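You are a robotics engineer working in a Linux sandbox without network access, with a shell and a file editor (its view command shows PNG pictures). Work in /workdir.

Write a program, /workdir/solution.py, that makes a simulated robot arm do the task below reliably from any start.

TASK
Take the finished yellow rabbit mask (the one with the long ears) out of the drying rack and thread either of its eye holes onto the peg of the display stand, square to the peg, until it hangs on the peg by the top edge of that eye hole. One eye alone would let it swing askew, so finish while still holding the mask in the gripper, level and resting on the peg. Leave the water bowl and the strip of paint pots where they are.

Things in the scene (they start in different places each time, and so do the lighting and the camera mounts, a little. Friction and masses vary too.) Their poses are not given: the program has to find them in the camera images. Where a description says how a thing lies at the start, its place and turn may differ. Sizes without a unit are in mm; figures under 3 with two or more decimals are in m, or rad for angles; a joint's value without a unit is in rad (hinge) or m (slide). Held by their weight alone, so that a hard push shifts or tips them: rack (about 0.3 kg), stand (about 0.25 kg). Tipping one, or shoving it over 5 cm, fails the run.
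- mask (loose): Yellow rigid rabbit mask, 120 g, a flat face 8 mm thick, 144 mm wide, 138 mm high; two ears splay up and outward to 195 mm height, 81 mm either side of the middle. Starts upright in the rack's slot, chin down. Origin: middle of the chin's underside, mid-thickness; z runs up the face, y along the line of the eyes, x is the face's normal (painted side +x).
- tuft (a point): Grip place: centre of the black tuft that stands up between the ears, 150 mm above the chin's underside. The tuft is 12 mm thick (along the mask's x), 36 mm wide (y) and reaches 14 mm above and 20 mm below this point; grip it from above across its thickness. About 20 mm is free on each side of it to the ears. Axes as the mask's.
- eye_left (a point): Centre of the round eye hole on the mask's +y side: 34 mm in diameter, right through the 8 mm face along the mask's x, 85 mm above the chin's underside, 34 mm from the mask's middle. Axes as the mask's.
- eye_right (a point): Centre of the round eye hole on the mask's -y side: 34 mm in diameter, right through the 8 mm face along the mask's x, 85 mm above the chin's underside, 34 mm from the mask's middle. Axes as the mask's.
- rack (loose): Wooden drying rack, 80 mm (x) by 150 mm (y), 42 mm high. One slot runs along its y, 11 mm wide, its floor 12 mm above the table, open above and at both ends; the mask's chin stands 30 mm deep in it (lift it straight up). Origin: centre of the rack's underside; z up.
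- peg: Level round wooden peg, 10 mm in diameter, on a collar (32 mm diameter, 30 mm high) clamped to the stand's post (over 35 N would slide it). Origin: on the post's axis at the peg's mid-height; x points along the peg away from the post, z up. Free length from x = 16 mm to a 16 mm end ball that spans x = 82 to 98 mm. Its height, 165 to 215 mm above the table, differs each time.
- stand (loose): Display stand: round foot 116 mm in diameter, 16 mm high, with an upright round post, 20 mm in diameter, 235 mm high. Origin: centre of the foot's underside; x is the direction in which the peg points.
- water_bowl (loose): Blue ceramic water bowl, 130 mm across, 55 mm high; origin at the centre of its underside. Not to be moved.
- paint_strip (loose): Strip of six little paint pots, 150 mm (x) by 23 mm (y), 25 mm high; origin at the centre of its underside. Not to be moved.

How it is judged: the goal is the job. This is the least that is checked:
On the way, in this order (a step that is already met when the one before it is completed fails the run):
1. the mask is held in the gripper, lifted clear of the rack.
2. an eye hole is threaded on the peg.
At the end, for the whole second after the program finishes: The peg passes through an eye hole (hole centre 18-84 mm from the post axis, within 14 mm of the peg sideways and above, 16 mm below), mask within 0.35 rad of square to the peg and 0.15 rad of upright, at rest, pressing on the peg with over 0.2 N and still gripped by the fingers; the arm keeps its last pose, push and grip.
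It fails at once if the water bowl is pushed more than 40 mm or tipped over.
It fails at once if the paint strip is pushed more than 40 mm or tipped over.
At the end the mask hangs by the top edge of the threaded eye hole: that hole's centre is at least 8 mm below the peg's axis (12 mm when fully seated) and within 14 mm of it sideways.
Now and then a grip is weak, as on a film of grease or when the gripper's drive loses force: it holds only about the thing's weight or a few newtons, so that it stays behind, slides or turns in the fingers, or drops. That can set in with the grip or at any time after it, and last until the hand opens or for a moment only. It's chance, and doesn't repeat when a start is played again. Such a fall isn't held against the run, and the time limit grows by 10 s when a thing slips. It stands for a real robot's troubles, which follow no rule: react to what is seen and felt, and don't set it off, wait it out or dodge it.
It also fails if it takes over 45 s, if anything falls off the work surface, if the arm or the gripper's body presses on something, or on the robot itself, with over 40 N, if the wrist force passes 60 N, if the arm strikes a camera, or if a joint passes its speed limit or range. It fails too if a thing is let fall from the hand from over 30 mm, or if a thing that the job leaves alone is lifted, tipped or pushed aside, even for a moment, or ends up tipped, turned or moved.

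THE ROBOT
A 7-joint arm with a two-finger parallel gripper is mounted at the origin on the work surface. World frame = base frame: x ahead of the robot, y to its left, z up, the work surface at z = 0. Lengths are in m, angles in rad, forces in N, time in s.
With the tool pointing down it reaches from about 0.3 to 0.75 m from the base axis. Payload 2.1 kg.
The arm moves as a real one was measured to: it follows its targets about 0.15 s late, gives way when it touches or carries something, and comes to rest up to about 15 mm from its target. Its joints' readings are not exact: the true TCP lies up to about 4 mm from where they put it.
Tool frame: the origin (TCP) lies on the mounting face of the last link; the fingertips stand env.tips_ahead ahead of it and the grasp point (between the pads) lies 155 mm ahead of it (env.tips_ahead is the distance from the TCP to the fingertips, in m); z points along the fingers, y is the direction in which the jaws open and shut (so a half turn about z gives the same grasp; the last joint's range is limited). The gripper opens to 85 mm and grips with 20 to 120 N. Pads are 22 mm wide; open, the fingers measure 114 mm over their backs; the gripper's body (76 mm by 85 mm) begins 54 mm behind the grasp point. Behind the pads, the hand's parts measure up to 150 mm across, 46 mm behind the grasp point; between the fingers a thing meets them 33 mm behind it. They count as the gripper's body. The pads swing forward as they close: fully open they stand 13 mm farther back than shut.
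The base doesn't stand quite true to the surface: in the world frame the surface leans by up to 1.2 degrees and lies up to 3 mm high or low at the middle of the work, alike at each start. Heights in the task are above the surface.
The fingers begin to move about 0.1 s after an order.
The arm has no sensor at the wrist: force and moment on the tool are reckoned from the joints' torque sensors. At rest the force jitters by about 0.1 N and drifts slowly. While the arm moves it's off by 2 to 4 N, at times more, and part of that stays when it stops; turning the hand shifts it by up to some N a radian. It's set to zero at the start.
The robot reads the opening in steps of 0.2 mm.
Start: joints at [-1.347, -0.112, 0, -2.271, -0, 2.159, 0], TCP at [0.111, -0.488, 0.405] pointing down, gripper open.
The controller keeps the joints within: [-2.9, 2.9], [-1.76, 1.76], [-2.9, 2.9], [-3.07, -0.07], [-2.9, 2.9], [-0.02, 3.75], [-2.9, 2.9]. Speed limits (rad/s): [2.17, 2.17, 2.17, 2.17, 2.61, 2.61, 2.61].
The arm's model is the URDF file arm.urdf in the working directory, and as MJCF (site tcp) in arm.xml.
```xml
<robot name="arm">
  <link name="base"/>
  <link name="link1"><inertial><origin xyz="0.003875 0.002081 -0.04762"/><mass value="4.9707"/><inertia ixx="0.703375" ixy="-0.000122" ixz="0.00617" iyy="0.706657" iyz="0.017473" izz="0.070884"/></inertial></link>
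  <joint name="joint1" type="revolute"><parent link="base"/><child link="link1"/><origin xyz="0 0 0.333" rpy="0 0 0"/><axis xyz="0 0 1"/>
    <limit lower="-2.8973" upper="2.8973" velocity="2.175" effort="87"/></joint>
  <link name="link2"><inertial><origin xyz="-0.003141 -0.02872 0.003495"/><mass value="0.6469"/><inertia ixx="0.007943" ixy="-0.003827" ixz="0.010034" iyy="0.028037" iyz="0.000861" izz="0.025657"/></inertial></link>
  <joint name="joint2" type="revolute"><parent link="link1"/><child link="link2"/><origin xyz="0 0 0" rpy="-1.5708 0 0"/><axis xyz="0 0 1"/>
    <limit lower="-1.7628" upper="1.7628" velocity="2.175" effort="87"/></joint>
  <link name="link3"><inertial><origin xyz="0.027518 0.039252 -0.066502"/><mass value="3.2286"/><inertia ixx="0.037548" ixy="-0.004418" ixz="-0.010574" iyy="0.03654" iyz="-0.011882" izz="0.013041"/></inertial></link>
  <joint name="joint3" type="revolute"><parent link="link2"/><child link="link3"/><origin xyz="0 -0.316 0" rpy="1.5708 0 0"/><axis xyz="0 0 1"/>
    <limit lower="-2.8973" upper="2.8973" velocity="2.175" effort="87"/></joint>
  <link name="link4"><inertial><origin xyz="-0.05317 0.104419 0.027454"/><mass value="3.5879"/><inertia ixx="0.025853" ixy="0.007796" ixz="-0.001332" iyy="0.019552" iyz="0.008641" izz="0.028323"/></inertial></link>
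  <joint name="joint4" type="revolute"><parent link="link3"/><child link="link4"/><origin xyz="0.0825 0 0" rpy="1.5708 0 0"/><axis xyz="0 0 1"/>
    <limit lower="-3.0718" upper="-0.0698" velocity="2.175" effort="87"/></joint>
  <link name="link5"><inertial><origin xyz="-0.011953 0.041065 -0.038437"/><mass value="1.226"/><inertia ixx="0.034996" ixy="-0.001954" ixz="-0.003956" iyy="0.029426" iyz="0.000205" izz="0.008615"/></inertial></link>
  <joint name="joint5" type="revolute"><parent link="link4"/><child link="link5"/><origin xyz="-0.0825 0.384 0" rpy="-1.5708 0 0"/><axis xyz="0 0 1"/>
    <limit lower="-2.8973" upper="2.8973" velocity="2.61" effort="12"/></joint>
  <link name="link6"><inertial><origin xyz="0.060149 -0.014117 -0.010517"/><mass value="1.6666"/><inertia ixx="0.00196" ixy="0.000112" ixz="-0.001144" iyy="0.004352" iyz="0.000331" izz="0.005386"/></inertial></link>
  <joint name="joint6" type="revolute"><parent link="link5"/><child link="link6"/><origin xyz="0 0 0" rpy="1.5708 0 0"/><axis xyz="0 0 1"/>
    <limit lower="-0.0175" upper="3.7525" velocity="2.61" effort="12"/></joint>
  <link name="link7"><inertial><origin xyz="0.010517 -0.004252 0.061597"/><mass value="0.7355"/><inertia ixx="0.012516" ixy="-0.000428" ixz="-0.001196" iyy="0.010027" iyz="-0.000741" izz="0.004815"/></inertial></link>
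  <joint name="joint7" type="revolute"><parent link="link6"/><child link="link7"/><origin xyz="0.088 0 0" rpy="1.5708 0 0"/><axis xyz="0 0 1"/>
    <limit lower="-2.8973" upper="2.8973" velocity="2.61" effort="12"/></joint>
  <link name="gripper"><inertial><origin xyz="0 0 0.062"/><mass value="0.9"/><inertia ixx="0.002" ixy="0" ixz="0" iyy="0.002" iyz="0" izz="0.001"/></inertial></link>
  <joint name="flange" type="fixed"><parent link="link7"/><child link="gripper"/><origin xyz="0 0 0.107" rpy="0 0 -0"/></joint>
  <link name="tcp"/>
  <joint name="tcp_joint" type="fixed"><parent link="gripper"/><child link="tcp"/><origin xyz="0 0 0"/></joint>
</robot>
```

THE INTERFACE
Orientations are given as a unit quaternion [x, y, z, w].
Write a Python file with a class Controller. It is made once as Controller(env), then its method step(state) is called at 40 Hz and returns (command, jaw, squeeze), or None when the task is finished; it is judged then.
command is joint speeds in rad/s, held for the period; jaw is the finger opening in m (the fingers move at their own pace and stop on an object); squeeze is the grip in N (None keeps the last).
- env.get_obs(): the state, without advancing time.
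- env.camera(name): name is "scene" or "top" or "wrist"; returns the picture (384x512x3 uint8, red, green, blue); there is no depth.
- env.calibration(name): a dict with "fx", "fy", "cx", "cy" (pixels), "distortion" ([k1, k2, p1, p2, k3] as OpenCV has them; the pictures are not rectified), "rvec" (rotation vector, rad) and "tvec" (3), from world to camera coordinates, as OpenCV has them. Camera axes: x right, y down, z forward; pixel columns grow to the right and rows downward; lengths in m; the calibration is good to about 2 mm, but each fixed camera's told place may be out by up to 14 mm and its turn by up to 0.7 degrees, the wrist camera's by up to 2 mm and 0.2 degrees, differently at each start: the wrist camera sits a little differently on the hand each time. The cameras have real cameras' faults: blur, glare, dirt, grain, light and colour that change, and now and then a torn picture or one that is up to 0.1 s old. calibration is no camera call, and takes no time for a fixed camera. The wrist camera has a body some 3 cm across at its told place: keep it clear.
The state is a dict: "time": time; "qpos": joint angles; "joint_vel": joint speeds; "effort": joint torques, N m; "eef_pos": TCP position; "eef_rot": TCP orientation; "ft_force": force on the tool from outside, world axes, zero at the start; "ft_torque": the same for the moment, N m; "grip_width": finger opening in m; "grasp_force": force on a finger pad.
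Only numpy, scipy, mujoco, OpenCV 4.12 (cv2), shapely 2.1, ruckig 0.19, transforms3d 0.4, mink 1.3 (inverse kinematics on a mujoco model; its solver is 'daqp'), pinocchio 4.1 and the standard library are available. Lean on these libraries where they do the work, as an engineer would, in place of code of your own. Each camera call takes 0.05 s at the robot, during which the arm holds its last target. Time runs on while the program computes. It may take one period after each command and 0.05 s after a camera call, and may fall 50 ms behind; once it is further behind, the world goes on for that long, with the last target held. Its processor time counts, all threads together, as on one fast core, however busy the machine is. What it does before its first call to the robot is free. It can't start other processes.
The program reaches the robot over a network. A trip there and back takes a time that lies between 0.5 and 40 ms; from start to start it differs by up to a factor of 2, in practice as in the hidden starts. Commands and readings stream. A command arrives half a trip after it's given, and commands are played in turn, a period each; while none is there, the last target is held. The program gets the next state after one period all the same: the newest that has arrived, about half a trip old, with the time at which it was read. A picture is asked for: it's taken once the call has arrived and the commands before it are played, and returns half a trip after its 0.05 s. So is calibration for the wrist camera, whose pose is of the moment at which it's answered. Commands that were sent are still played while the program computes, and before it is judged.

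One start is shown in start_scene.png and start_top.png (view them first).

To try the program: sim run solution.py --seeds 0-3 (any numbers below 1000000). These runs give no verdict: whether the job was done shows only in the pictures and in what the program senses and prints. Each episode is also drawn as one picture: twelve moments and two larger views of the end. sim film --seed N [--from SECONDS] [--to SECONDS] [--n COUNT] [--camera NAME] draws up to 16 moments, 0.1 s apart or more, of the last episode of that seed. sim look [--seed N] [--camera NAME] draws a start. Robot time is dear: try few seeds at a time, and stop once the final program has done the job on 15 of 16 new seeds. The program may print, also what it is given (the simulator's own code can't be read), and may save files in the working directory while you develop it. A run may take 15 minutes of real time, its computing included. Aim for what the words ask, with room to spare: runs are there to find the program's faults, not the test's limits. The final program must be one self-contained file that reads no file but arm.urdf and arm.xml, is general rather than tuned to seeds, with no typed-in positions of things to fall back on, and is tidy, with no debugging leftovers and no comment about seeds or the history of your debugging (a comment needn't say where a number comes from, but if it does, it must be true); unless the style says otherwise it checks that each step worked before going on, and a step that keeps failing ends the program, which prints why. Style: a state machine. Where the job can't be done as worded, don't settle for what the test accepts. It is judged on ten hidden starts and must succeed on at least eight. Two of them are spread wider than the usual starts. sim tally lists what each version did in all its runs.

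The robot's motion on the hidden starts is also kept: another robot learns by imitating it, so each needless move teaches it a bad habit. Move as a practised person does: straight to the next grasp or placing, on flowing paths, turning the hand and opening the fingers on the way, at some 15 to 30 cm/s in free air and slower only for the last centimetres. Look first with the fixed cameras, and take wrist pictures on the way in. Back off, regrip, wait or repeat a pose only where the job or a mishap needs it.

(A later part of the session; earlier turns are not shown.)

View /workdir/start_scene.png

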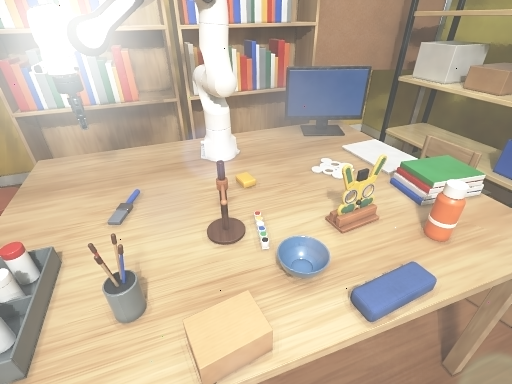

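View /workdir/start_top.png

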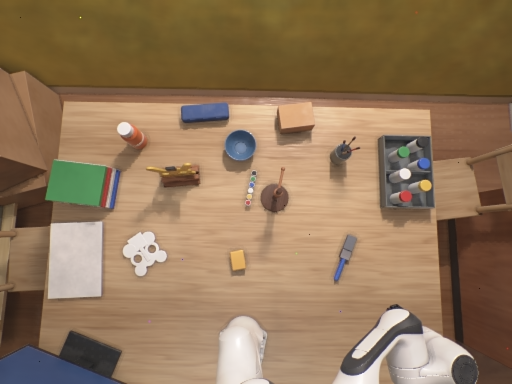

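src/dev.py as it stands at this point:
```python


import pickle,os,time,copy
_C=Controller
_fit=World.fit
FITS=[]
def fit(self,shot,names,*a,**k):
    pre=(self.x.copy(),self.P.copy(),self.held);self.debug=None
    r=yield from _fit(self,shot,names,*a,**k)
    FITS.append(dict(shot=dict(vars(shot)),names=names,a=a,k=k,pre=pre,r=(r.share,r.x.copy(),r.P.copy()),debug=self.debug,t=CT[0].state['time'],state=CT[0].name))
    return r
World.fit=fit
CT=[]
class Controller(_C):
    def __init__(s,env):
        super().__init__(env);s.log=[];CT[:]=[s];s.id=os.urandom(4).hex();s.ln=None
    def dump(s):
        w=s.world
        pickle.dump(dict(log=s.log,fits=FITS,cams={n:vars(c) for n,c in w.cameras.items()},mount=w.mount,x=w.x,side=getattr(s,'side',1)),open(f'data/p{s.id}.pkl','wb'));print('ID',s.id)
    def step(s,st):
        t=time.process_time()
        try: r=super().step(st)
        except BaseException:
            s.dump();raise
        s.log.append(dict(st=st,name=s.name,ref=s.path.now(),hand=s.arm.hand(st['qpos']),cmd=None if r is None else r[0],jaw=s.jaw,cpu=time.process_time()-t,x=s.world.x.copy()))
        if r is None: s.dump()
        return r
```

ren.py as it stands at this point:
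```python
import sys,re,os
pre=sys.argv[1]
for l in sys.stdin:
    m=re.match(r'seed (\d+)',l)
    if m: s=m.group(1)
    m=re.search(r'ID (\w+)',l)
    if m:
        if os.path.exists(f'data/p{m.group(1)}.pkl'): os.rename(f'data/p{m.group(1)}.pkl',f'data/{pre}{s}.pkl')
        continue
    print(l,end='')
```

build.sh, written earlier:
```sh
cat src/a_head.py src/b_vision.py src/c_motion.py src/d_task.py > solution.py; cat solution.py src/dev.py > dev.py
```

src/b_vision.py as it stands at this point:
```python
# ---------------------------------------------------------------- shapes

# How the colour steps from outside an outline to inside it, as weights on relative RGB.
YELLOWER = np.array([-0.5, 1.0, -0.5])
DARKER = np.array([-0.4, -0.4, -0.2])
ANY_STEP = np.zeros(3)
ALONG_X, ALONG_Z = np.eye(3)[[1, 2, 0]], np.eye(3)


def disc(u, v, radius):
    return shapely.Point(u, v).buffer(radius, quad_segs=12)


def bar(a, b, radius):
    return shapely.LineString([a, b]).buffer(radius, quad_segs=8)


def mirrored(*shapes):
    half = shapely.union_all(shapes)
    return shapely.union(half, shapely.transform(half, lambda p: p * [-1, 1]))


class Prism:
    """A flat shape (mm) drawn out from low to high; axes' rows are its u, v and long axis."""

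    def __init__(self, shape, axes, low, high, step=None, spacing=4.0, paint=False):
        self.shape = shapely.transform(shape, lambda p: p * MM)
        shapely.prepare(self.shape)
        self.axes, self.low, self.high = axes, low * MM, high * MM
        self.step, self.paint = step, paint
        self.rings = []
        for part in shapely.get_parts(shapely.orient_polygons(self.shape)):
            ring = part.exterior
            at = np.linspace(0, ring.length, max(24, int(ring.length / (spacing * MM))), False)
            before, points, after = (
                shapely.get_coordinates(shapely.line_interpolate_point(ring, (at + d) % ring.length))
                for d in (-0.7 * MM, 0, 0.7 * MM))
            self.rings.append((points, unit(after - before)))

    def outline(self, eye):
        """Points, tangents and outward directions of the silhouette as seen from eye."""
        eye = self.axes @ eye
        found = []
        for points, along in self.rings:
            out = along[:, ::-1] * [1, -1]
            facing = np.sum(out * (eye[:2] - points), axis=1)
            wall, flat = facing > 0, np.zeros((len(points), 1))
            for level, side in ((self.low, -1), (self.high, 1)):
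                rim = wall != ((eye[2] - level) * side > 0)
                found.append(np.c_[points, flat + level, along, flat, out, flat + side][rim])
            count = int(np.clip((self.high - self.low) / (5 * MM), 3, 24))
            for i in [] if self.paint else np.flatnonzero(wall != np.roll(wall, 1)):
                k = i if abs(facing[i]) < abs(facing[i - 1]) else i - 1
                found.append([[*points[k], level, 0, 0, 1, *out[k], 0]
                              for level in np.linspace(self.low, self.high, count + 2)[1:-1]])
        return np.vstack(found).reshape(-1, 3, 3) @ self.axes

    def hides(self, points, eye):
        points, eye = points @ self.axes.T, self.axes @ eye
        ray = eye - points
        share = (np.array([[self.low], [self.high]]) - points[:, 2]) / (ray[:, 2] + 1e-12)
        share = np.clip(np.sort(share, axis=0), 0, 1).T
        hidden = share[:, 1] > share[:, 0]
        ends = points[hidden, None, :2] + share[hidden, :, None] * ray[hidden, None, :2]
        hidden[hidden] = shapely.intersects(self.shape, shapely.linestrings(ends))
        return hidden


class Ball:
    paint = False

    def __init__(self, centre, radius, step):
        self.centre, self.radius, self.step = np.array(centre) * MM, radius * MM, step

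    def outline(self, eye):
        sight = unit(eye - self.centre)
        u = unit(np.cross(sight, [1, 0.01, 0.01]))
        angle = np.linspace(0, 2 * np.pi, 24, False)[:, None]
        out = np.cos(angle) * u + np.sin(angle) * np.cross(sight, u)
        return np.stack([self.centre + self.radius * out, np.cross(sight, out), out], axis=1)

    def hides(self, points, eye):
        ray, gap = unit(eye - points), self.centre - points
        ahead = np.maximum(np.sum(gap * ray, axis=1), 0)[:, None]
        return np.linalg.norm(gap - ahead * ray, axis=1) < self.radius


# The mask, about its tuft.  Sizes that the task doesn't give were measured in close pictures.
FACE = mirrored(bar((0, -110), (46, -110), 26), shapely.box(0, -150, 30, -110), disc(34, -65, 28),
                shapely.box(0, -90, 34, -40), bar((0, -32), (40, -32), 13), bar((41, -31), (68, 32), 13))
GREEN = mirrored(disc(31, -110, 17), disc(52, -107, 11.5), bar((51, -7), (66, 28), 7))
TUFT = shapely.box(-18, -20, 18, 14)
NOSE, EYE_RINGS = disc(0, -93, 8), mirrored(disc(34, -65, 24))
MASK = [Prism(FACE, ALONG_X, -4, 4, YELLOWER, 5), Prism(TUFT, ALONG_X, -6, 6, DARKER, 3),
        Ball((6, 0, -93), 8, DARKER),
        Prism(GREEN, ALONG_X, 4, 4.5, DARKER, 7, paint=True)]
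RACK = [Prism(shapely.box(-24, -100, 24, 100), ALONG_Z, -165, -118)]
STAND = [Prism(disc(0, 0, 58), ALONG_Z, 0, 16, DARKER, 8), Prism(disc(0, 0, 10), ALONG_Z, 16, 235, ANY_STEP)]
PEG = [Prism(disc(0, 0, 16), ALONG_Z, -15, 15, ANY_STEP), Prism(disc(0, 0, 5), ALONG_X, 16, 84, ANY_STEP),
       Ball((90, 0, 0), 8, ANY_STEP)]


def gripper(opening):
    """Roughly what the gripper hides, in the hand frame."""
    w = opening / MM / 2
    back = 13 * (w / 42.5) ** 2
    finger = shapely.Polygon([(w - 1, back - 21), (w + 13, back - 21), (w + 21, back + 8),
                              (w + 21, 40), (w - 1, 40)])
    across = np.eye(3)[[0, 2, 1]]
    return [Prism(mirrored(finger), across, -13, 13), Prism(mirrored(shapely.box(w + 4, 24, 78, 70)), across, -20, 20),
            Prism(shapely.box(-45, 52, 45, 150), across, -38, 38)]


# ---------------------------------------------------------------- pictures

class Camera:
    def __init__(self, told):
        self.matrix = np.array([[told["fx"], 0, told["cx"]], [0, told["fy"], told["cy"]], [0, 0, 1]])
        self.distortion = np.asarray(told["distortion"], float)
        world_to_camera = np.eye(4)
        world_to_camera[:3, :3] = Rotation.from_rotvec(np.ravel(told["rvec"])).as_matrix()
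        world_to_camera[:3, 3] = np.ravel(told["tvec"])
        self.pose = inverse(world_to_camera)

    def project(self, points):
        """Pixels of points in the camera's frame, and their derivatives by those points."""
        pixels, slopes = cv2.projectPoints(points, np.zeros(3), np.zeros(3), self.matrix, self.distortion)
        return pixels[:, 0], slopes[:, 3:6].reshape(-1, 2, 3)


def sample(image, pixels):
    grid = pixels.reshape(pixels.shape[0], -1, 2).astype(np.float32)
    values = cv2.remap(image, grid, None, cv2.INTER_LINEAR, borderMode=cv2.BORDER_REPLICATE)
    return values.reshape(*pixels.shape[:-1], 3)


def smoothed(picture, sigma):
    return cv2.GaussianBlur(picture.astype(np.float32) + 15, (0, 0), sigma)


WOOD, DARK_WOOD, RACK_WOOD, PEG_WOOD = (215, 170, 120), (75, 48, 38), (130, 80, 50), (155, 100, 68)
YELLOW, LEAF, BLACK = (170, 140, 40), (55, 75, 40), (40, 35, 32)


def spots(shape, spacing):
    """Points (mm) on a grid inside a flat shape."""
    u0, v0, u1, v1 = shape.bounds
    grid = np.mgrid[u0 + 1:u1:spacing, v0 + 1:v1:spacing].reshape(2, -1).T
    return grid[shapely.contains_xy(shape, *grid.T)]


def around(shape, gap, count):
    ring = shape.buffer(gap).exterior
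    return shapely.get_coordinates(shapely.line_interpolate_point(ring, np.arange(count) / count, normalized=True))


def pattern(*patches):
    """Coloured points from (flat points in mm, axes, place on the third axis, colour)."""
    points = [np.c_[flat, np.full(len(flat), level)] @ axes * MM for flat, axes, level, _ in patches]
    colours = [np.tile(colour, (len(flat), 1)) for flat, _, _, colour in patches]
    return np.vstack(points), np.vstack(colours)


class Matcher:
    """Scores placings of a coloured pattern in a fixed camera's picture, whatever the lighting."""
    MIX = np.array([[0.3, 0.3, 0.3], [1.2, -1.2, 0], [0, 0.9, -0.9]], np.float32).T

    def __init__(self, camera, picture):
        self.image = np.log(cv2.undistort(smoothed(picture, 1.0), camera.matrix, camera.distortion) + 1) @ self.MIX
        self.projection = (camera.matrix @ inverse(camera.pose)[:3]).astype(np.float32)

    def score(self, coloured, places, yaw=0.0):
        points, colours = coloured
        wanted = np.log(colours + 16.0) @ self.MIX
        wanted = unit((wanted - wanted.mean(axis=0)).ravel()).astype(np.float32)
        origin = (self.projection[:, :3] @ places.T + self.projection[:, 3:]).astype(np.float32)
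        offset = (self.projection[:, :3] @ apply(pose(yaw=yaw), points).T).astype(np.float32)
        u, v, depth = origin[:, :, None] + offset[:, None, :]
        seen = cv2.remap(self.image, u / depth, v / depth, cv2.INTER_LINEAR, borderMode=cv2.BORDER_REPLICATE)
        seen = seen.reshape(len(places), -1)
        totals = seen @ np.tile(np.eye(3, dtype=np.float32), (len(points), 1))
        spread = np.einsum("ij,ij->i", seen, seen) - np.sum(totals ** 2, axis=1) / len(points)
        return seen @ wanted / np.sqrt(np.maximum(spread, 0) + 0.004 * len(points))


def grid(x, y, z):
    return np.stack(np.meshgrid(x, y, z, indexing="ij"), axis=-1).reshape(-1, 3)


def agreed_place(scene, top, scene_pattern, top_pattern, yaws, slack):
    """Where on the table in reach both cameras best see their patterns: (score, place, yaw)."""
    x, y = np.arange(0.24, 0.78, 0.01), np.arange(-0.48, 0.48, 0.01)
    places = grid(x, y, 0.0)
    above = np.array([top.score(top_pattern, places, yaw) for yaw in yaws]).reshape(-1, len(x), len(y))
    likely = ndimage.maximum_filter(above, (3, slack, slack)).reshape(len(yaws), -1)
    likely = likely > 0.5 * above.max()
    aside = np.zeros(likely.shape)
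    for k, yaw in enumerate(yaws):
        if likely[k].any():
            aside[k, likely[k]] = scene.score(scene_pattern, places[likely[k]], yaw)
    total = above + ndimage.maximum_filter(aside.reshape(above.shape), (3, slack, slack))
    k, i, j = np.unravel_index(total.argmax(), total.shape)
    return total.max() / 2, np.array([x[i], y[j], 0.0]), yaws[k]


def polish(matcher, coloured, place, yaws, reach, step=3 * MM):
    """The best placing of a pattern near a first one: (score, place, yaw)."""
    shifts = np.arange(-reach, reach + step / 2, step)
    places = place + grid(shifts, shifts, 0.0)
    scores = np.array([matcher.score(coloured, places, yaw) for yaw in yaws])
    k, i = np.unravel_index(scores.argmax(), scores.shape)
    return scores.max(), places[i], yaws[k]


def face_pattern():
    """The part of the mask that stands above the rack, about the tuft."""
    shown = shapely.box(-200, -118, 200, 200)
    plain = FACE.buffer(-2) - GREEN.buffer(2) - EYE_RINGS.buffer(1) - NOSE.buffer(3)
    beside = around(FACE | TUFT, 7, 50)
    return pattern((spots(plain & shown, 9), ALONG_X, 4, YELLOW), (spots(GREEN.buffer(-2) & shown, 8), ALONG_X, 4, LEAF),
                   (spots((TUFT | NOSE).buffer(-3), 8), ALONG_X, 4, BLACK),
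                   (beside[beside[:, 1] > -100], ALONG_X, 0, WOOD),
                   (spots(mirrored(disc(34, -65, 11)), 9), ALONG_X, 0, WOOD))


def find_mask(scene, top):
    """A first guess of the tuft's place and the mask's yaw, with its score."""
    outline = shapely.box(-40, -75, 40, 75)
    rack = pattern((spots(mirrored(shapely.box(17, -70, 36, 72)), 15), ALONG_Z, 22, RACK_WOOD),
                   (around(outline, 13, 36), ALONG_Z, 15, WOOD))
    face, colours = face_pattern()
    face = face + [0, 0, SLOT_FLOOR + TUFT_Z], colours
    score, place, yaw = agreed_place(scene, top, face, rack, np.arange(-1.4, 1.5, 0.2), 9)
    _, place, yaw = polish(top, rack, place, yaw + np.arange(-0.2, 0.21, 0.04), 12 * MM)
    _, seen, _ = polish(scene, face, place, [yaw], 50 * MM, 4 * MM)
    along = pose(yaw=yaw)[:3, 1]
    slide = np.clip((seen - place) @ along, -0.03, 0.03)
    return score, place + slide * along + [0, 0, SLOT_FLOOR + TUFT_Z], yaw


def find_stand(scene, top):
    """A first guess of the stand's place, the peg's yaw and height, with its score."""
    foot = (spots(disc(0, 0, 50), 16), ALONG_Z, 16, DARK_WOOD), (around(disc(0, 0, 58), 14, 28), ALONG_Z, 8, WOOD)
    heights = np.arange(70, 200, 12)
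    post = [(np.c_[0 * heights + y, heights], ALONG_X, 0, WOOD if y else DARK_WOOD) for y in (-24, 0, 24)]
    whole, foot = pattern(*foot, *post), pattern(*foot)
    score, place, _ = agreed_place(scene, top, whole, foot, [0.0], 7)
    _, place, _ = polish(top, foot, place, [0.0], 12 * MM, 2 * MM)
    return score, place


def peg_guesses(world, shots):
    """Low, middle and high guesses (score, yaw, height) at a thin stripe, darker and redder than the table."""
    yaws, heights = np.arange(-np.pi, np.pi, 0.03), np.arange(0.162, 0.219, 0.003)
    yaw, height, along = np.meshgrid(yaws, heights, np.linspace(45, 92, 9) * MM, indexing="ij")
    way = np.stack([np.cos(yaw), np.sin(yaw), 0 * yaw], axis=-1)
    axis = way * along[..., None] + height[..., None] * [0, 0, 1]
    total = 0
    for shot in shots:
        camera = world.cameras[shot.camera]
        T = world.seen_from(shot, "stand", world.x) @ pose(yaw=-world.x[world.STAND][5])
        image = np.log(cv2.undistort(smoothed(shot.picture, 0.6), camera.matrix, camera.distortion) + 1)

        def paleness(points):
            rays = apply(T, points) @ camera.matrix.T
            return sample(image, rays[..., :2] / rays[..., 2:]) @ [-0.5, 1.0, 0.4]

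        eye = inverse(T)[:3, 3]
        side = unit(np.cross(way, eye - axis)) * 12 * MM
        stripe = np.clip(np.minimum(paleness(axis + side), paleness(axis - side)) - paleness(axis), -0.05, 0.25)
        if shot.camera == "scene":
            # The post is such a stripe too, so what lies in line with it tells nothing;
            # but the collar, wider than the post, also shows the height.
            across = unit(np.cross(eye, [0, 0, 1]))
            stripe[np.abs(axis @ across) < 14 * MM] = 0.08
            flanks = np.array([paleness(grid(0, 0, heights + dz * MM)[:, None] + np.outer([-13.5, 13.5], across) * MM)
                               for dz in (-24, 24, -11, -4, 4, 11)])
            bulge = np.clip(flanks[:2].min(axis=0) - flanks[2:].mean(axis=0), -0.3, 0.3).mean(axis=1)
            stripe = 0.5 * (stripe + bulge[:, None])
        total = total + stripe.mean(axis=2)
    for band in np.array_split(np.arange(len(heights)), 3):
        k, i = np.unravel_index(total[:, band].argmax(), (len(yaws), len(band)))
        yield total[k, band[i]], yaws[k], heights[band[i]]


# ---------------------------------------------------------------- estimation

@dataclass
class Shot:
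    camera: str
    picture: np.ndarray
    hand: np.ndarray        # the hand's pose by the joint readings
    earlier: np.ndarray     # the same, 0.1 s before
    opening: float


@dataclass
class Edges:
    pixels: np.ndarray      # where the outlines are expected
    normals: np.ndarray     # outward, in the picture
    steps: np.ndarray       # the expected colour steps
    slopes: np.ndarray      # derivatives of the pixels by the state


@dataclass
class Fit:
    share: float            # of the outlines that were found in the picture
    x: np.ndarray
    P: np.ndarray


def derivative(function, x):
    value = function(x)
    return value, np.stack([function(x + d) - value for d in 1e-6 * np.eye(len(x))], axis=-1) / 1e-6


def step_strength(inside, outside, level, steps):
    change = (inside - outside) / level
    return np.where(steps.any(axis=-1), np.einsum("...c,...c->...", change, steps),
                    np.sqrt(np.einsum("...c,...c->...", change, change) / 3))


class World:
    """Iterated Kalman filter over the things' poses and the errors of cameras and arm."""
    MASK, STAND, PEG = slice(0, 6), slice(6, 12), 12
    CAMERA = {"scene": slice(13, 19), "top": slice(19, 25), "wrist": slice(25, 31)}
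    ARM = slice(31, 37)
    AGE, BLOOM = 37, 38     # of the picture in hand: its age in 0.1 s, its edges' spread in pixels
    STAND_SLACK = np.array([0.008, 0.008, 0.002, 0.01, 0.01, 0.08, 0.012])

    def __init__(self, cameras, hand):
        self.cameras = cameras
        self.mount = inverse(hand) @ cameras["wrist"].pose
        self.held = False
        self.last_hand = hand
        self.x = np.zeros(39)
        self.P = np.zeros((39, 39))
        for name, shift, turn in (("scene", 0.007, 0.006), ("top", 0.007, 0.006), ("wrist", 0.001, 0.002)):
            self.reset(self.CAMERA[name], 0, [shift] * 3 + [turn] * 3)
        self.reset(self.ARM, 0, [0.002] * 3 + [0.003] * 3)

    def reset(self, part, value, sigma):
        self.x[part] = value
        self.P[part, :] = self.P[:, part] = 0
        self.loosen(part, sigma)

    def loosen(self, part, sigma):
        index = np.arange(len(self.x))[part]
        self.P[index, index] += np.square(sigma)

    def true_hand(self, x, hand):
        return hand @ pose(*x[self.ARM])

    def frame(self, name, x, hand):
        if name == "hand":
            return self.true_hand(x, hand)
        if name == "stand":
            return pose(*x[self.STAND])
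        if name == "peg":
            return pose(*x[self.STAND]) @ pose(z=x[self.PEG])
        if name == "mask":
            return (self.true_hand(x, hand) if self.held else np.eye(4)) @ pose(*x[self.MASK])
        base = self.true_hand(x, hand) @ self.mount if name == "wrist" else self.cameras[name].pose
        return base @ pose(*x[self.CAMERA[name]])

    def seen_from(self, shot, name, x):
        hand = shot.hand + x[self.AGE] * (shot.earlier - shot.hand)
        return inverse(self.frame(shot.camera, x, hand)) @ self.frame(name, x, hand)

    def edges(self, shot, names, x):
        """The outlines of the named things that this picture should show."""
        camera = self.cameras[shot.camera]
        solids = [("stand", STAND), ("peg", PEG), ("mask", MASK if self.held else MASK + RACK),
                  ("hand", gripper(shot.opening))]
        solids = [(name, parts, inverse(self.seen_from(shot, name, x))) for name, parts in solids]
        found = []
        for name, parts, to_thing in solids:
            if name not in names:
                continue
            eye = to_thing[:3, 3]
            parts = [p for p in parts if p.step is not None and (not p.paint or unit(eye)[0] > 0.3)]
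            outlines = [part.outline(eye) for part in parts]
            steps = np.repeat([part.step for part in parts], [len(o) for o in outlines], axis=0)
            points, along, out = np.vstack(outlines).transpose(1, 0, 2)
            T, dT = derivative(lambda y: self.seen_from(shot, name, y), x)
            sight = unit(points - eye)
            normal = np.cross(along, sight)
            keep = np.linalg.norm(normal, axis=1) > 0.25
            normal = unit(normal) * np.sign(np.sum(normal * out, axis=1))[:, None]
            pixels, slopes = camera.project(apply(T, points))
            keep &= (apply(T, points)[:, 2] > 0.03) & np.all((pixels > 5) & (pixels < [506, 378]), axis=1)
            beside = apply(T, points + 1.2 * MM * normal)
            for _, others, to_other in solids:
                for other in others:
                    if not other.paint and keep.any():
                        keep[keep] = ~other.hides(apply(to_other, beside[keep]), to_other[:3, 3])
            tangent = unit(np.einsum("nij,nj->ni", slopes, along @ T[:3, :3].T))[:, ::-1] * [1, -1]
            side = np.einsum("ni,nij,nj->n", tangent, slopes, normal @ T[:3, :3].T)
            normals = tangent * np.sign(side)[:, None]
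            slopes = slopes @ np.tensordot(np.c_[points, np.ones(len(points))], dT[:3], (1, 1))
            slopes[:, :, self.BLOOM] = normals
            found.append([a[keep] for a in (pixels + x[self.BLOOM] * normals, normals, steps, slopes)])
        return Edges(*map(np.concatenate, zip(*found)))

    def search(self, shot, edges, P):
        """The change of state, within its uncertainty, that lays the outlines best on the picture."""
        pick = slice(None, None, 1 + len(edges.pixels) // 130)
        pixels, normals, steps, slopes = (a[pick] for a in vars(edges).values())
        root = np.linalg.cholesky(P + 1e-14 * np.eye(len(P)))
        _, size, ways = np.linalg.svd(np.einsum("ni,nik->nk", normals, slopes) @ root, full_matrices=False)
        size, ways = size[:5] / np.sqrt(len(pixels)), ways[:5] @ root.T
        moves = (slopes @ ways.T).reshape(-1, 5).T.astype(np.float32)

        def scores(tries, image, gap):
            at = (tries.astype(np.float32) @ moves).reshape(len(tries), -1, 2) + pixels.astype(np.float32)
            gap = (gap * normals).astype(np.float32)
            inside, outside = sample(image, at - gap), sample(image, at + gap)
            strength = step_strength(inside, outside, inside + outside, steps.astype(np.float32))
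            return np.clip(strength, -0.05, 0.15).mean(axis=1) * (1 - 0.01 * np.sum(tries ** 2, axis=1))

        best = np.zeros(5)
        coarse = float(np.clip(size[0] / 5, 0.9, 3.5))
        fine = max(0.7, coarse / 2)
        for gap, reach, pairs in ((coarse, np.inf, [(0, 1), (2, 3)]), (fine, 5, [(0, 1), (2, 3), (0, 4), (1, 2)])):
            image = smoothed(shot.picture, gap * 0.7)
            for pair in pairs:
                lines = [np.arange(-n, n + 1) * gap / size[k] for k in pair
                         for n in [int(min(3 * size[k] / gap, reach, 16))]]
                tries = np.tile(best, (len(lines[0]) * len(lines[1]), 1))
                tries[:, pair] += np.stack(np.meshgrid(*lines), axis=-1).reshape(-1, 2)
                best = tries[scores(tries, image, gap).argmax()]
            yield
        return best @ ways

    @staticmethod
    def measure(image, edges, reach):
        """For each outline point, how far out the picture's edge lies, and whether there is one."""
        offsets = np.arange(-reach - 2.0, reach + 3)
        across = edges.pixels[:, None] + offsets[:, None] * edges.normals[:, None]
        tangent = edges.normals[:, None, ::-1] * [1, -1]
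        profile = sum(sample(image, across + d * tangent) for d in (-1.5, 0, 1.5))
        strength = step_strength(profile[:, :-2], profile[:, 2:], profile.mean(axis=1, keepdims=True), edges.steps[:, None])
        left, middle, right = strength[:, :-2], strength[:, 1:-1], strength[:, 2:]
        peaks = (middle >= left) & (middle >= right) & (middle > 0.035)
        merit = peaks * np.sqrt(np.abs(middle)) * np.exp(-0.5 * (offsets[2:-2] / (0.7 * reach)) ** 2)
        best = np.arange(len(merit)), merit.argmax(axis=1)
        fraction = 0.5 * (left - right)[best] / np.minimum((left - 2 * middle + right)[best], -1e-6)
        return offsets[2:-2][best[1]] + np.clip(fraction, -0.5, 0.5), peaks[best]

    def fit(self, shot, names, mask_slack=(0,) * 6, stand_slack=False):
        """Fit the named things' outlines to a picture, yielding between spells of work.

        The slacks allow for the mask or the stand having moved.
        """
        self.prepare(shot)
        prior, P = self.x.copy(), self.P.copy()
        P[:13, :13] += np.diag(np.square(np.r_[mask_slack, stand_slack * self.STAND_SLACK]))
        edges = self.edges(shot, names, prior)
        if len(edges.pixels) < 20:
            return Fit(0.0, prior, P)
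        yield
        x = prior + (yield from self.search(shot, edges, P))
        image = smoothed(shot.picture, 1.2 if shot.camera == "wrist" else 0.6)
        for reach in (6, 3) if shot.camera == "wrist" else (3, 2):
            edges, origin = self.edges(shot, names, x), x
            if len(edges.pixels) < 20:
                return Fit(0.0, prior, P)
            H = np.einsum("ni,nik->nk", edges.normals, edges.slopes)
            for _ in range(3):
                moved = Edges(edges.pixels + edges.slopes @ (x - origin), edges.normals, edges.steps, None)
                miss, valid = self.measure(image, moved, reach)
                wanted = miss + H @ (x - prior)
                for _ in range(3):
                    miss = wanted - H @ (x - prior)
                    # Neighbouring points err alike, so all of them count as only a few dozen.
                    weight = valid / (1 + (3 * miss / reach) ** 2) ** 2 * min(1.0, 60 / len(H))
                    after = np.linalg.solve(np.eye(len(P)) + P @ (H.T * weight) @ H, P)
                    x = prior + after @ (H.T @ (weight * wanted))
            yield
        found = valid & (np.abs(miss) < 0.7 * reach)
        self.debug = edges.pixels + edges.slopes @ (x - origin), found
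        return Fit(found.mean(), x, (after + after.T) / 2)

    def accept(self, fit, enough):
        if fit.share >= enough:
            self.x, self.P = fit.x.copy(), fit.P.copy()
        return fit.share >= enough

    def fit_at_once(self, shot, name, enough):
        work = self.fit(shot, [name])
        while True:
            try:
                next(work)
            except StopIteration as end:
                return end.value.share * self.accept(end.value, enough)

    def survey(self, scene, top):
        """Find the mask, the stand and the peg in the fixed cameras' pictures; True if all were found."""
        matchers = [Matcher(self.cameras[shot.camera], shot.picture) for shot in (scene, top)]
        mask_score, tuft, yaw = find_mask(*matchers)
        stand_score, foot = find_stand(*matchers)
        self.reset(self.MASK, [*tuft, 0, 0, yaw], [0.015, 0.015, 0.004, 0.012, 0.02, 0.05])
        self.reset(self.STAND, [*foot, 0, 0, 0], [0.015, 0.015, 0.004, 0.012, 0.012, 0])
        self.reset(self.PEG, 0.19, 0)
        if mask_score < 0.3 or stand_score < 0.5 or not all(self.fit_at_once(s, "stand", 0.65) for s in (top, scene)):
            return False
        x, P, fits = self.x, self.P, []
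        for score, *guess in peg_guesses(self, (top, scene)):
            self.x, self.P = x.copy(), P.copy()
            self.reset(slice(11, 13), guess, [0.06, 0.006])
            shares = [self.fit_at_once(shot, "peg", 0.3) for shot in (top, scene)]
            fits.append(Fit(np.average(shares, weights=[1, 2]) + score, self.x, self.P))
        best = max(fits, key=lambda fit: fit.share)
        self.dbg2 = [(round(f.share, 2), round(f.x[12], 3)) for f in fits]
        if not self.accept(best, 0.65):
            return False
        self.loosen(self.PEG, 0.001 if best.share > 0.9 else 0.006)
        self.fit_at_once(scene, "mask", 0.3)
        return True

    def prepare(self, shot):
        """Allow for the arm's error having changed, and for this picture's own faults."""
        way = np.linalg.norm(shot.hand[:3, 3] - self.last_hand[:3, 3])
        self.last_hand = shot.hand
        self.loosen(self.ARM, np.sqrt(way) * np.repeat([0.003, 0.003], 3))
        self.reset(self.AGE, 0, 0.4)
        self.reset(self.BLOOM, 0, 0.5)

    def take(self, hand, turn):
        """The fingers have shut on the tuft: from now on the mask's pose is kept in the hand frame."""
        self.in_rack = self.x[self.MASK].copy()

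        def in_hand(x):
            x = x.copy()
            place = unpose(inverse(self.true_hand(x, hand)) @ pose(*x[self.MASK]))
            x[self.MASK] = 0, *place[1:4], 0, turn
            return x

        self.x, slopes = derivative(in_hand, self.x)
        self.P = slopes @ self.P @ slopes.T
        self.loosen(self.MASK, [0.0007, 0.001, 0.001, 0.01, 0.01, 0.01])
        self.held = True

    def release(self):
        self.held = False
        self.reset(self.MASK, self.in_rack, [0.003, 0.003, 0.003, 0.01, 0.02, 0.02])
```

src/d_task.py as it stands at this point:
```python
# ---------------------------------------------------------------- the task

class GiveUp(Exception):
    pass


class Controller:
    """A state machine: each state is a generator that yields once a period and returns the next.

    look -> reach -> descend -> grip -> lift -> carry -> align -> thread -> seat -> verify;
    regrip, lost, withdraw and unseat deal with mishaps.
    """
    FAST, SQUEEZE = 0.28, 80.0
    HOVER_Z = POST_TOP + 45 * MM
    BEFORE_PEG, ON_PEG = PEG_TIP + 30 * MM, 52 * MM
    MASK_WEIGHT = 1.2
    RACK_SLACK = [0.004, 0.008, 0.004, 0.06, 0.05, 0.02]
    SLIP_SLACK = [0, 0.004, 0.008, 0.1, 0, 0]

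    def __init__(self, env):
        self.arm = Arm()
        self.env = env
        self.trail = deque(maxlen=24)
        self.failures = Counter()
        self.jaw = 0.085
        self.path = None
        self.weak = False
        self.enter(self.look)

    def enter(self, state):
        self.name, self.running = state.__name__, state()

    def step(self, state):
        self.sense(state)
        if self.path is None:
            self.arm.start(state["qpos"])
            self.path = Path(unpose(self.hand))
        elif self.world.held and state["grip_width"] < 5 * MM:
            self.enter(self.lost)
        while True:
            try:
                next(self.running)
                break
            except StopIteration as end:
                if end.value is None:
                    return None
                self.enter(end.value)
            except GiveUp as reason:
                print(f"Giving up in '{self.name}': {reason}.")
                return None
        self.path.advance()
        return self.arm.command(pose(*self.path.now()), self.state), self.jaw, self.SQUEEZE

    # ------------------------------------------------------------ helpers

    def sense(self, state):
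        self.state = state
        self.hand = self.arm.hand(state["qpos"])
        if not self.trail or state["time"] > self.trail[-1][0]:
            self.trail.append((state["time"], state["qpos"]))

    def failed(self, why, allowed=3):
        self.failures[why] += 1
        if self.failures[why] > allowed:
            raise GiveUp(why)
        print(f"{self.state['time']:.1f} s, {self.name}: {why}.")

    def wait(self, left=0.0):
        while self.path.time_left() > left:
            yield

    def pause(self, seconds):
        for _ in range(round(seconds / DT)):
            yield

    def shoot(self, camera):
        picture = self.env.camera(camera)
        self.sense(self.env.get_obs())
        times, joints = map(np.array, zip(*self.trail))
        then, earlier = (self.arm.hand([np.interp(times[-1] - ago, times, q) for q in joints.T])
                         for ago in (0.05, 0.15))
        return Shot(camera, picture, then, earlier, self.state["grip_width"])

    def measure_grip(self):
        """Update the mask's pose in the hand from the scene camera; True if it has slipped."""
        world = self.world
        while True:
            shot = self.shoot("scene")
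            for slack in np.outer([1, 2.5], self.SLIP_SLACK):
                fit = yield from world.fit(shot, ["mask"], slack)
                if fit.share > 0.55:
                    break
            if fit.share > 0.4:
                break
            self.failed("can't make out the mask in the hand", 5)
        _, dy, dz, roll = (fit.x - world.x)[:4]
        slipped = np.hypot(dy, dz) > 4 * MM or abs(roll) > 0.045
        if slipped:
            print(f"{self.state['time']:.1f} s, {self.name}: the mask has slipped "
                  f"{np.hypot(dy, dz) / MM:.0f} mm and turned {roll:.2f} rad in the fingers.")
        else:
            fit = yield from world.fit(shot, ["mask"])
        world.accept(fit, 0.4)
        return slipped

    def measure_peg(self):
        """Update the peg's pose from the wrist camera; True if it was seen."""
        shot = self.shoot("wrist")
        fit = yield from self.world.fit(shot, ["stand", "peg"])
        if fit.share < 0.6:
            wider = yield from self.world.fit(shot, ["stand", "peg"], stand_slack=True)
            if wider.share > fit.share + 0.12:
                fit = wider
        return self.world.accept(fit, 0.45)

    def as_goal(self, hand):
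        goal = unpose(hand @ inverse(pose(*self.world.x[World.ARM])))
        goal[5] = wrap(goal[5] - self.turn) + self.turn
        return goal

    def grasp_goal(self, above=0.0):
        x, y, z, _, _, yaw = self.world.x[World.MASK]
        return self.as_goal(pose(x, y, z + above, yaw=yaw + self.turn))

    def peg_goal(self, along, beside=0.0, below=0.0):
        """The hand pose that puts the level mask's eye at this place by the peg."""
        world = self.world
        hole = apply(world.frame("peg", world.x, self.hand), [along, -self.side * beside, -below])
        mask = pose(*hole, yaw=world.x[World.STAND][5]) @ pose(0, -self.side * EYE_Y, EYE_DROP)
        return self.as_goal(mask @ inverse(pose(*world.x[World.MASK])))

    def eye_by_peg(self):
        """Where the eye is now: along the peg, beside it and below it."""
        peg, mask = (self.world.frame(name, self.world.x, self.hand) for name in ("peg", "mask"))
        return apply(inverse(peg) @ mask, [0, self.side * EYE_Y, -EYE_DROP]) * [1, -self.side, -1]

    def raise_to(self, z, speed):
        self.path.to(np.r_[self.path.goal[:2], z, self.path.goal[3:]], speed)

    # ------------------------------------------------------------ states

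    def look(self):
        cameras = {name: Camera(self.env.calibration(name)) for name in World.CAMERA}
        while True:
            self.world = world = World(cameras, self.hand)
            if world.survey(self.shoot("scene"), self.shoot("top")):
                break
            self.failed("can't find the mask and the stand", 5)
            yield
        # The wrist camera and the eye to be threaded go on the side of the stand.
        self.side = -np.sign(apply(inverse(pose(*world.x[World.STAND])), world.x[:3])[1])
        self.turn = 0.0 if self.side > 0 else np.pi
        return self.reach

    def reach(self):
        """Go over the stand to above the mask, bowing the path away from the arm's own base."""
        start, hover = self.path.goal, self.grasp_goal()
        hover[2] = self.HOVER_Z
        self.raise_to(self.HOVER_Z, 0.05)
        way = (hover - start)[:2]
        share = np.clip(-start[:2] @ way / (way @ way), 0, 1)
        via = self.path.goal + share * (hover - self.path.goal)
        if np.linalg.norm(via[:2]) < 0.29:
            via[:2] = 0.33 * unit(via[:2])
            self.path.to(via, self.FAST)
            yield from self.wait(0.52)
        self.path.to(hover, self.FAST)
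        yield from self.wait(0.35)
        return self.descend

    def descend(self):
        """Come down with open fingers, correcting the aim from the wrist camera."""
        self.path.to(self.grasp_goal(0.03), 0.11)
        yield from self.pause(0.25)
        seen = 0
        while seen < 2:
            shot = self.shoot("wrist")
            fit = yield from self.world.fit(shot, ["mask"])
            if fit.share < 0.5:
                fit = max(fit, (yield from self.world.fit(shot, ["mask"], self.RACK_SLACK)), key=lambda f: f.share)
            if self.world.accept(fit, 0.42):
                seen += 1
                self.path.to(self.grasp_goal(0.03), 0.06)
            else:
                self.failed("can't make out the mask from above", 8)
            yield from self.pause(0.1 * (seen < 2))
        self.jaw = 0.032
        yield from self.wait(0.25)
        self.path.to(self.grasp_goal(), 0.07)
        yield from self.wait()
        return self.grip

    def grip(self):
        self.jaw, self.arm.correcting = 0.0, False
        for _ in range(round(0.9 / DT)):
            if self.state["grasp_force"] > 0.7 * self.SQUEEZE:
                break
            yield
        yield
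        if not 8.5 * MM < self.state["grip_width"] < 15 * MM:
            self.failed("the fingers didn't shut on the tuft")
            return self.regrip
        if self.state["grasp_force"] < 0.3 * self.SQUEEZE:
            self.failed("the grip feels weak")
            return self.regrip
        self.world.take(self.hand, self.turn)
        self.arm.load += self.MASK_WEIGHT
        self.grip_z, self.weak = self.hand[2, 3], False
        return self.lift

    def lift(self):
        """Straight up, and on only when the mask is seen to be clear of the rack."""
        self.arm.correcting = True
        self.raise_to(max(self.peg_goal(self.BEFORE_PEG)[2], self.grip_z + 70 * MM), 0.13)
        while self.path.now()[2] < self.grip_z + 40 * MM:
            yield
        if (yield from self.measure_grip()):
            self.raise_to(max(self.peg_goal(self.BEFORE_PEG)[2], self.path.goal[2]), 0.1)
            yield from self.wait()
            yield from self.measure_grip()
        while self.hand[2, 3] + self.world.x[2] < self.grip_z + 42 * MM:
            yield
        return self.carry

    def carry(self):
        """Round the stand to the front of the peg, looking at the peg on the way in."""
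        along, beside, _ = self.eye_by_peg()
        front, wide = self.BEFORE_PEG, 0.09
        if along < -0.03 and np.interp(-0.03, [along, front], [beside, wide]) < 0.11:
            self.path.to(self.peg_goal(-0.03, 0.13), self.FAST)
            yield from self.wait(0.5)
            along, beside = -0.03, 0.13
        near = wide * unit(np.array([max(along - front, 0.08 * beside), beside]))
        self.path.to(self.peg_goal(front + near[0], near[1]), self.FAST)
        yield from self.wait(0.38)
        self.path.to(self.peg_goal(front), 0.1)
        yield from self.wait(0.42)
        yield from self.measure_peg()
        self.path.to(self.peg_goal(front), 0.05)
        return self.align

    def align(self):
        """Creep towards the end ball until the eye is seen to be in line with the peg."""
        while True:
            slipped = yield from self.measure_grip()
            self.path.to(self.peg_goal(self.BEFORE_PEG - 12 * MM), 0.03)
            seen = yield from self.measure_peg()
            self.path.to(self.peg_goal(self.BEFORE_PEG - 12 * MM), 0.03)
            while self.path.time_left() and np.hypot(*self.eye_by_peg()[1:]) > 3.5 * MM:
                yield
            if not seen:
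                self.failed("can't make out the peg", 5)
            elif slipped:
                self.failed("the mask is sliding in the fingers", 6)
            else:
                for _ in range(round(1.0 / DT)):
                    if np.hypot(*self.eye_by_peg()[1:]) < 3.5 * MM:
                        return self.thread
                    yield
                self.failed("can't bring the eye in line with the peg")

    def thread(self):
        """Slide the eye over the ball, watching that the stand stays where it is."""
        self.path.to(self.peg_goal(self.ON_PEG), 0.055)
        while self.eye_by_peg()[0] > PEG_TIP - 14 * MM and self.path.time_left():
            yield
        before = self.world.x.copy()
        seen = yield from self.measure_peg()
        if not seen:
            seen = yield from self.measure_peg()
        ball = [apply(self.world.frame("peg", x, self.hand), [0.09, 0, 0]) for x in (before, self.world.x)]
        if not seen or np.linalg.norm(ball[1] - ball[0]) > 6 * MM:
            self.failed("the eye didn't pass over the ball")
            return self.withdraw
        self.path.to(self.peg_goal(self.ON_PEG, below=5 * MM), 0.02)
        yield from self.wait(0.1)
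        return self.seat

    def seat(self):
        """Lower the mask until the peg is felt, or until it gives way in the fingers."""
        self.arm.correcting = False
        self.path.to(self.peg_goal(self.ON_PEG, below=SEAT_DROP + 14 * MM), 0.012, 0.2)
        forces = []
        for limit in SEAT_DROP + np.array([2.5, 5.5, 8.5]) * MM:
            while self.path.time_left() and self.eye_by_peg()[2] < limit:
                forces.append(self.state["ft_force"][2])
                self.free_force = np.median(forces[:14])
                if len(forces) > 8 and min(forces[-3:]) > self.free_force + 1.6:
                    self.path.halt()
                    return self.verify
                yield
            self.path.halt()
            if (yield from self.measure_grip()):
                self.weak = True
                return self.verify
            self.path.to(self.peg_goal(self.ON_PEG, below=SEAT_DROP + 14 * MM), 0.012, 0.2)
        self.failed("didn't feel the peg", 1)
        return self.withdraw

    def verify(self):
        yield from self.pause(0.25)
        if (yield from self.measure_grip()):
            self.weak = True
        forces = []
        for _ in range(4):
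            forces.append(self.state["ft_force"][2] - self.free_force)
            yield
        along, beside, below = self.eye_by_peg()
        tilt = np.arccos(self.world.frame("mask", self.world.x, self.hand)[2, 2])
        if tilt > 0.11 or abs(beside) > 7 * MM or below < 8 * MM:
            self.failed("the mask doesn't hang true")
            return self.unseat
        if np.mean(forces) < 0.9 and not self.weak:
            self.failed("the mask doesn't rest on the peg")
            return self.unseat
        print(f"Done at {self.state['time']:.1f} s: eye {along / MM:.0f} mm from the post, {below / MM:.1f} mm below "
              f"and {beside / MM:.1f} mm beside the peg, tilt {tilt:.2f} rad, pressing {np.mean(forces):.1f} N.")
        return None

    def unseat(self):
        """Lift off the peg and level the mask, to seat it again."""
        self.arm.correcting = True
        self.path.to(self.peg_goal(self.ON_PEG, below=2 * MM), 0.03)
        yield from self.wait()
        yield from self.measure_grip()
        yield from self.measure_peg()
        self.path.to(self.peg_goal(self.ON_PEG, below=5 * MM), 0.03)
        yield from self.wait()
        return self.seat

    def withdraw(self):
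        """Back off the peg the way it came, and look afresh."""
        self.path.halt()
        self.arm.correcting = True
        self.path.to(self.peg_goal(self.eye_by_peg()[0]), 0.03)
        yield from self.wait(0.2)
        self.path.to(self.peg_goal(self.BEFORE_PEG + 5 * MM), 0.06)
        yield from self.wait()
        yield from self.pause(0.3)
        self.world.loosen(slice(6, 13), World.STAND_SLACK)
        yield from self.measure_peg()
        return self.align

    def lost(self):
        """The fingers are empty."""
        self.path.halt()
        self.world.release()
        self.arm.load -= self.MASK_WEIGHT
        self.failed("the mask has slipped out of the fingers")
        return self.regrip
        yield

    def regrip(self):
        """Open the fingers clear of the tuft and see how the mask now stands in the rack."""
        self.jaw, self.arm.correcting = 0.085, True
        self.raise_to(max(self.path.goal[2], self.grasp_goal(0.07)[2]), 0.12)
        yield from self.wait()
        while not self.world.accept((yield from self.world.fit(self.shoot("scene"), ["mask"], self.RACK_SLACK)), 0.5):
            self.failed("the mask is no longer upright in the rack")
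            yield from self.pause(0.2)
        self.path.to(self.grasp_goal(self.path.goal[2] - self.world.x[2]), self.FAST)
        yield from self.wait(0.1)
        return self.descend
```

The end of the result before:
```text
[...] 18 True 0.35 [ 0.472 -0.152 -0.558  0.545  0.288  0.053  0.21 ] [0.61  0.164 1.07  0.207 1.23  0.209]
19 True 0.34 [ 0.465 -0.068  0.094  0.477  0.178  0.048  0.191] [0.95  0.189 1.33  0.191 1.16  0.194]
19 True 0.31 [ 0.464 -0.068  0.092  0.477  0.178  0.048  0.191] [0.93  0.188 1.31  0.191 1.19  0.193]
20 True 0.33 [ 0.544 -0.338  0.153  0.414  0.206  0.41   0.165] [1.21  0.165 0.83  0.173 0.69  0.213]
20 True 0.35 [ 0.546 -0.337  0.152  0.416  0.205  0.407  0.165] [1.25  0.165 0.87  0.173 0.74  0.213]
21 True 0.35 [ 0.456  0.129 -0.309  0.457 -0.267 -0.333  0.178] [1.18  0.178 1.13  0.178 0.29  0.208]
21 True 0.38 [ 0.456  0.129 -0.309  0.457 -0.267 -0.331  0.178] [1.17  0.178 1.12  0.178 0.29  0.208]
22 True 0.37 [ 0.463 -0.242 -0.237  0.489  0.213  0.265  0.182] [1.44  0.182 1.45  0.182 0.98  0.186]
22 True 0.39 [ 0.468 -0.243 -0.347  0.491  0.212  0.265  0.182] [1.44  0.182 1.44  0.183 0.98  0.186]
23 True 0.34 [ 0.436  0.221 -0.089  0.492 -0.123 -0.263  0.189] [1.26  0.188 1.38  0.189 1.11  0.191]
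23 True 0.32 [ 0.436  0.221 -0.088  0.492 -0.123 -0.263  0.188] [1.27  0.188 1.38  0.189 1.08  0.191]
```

```bash
cd /workdir; sed -i 's/self.loosen(self.PEG, 0.001 if best.share > 0.9 else 0.006)/self.loosen(self.PEG, 0.001 if best.share > 1.1 else 0.01)/; s/^        self.fit_at_once(scene, "mask", 0.3)/&\n        self.loosen(self.MASK, [0.003, 0.003, 0.001, 0, 0, 0.04])/' src/b_vision.py; sed -i 's/0.06, 0.05, 0.02\]/0.06, 0.05, 0.05]/' src/d_task.py; sh build.sh; sim run dev.py --seeds 0,2,8,10,12,14,16,21 | python ren.py r | grep -v drawn
```

```text
seed 0: ran (13.82 s, 0.23 s of it while the program computed)
  peaks (forces smoothed over 0.04 s; joint_speed as a share of its limit): {'wrist_N': 3.13, 'joint_speed': 0.4}
  printed:
    Done at 12.5 s: eye 52 mm from the post, 13.0 mm below and 0.2 mm beside the peg, tilt 0.00 rad, pressing 2.9 N.
seed 2: ran (14.17 s, 0.32 s of it while the program computed)
  peaks (forces smoothed over 0.04 s; joint_speed as a share of its limit): {'wrist_N': 2.8, 'joint_speed': 0.57}
  printed:
    Done at 12.8 s: eye 50 mm from the post, 13.0 mm below and 0.2 mm beside the peg, tilt 0.01 rad, pressing 2.8 N.
seed 8: ran (22.23 s, 0.47 s of it while the program computed)
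  peaks (forces smoothed over 0.04 s; joint_speed as a share of its limit): {'wrist_N': 3.2, 'joint_speed': 0.42}
  printed:
    13.6 s, seat: didn't feel the peg.
    Giving up in 'seat': didn't feel the peg.
seed 10: ran (14.57 s, 0.33 s of it while the program computed)
  peaks (forces smoothed over 0.04 s; joint_speed as a share of its limit): {'wrist_N': 2.92, 'joint_speed': 0.5}
  printed:
    Done at 13.2 s: eye 51 mm from the post, 14.5 mm below and 0.0 mm beside the peg, tilt 0.00 rad, pressing 2.7 N.
seed 12: ran (12.8 s, 0.23 s of it while the program computed)
  peaks (forces smoothed over 0.04 s; joint_speed as a share of its limit): {'wrist_N': 3.23, 'joint_speed': 0.4}
  printed:
    Done at 11.5 s: eye 51 mm from the post, 12.5 mm below and -0.2 mm beside the peg, tilt 0.00 rad, pressing 1.3 N.
seed 14: ran (14.98 s, 0.25 s of it while the program computed)
  peaks (forces smoothed over 0.04 s; joint_speed as a share of its limit): {'wrist_N': 3.45, 'joint_speed': 0.39}
  printed:
    10.8 s, verify: the mask has slipped 5 mm and turned 0.01 rad in the fingers.
    10.8 s, verify: the mask doesn't hang true.
    Done at 13.7 s: eye 51 mm from the post, 11.3 mm below and -0.0 mm beside the peg, tilt 0.00 rad, pressing 3.3 N.
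seed 16: ran (12.59 s, 0.22 s of it while the program computed)
  peaks (forces smoothed over 0.04 s; joint_speed as a share of its limit): {'wrist_N': 2.63, 'joint_speed': 0.31}
  printed:
    Done at 11.3 s: eye 51 mm from the post, 12.8 mm below and -0.7 mm beside the peg, tilt 0.00 rad, pressing 2.5 N.
seed 21: ran (13.72 s, 0.3 s of it while the program computed)
  peaks (forces smoothed over 0.04 s; joint_speed as a share of its limit): {'wrist_N': 3.23, 'joint_speed': 0.39}
  printed:
    Done at 12.4 s: eye 51 mm from the post, 15.4 mm below and 0.2 mm beside the peg, tilt 0.01 rad, pressing 3.0 N.
8 run
```

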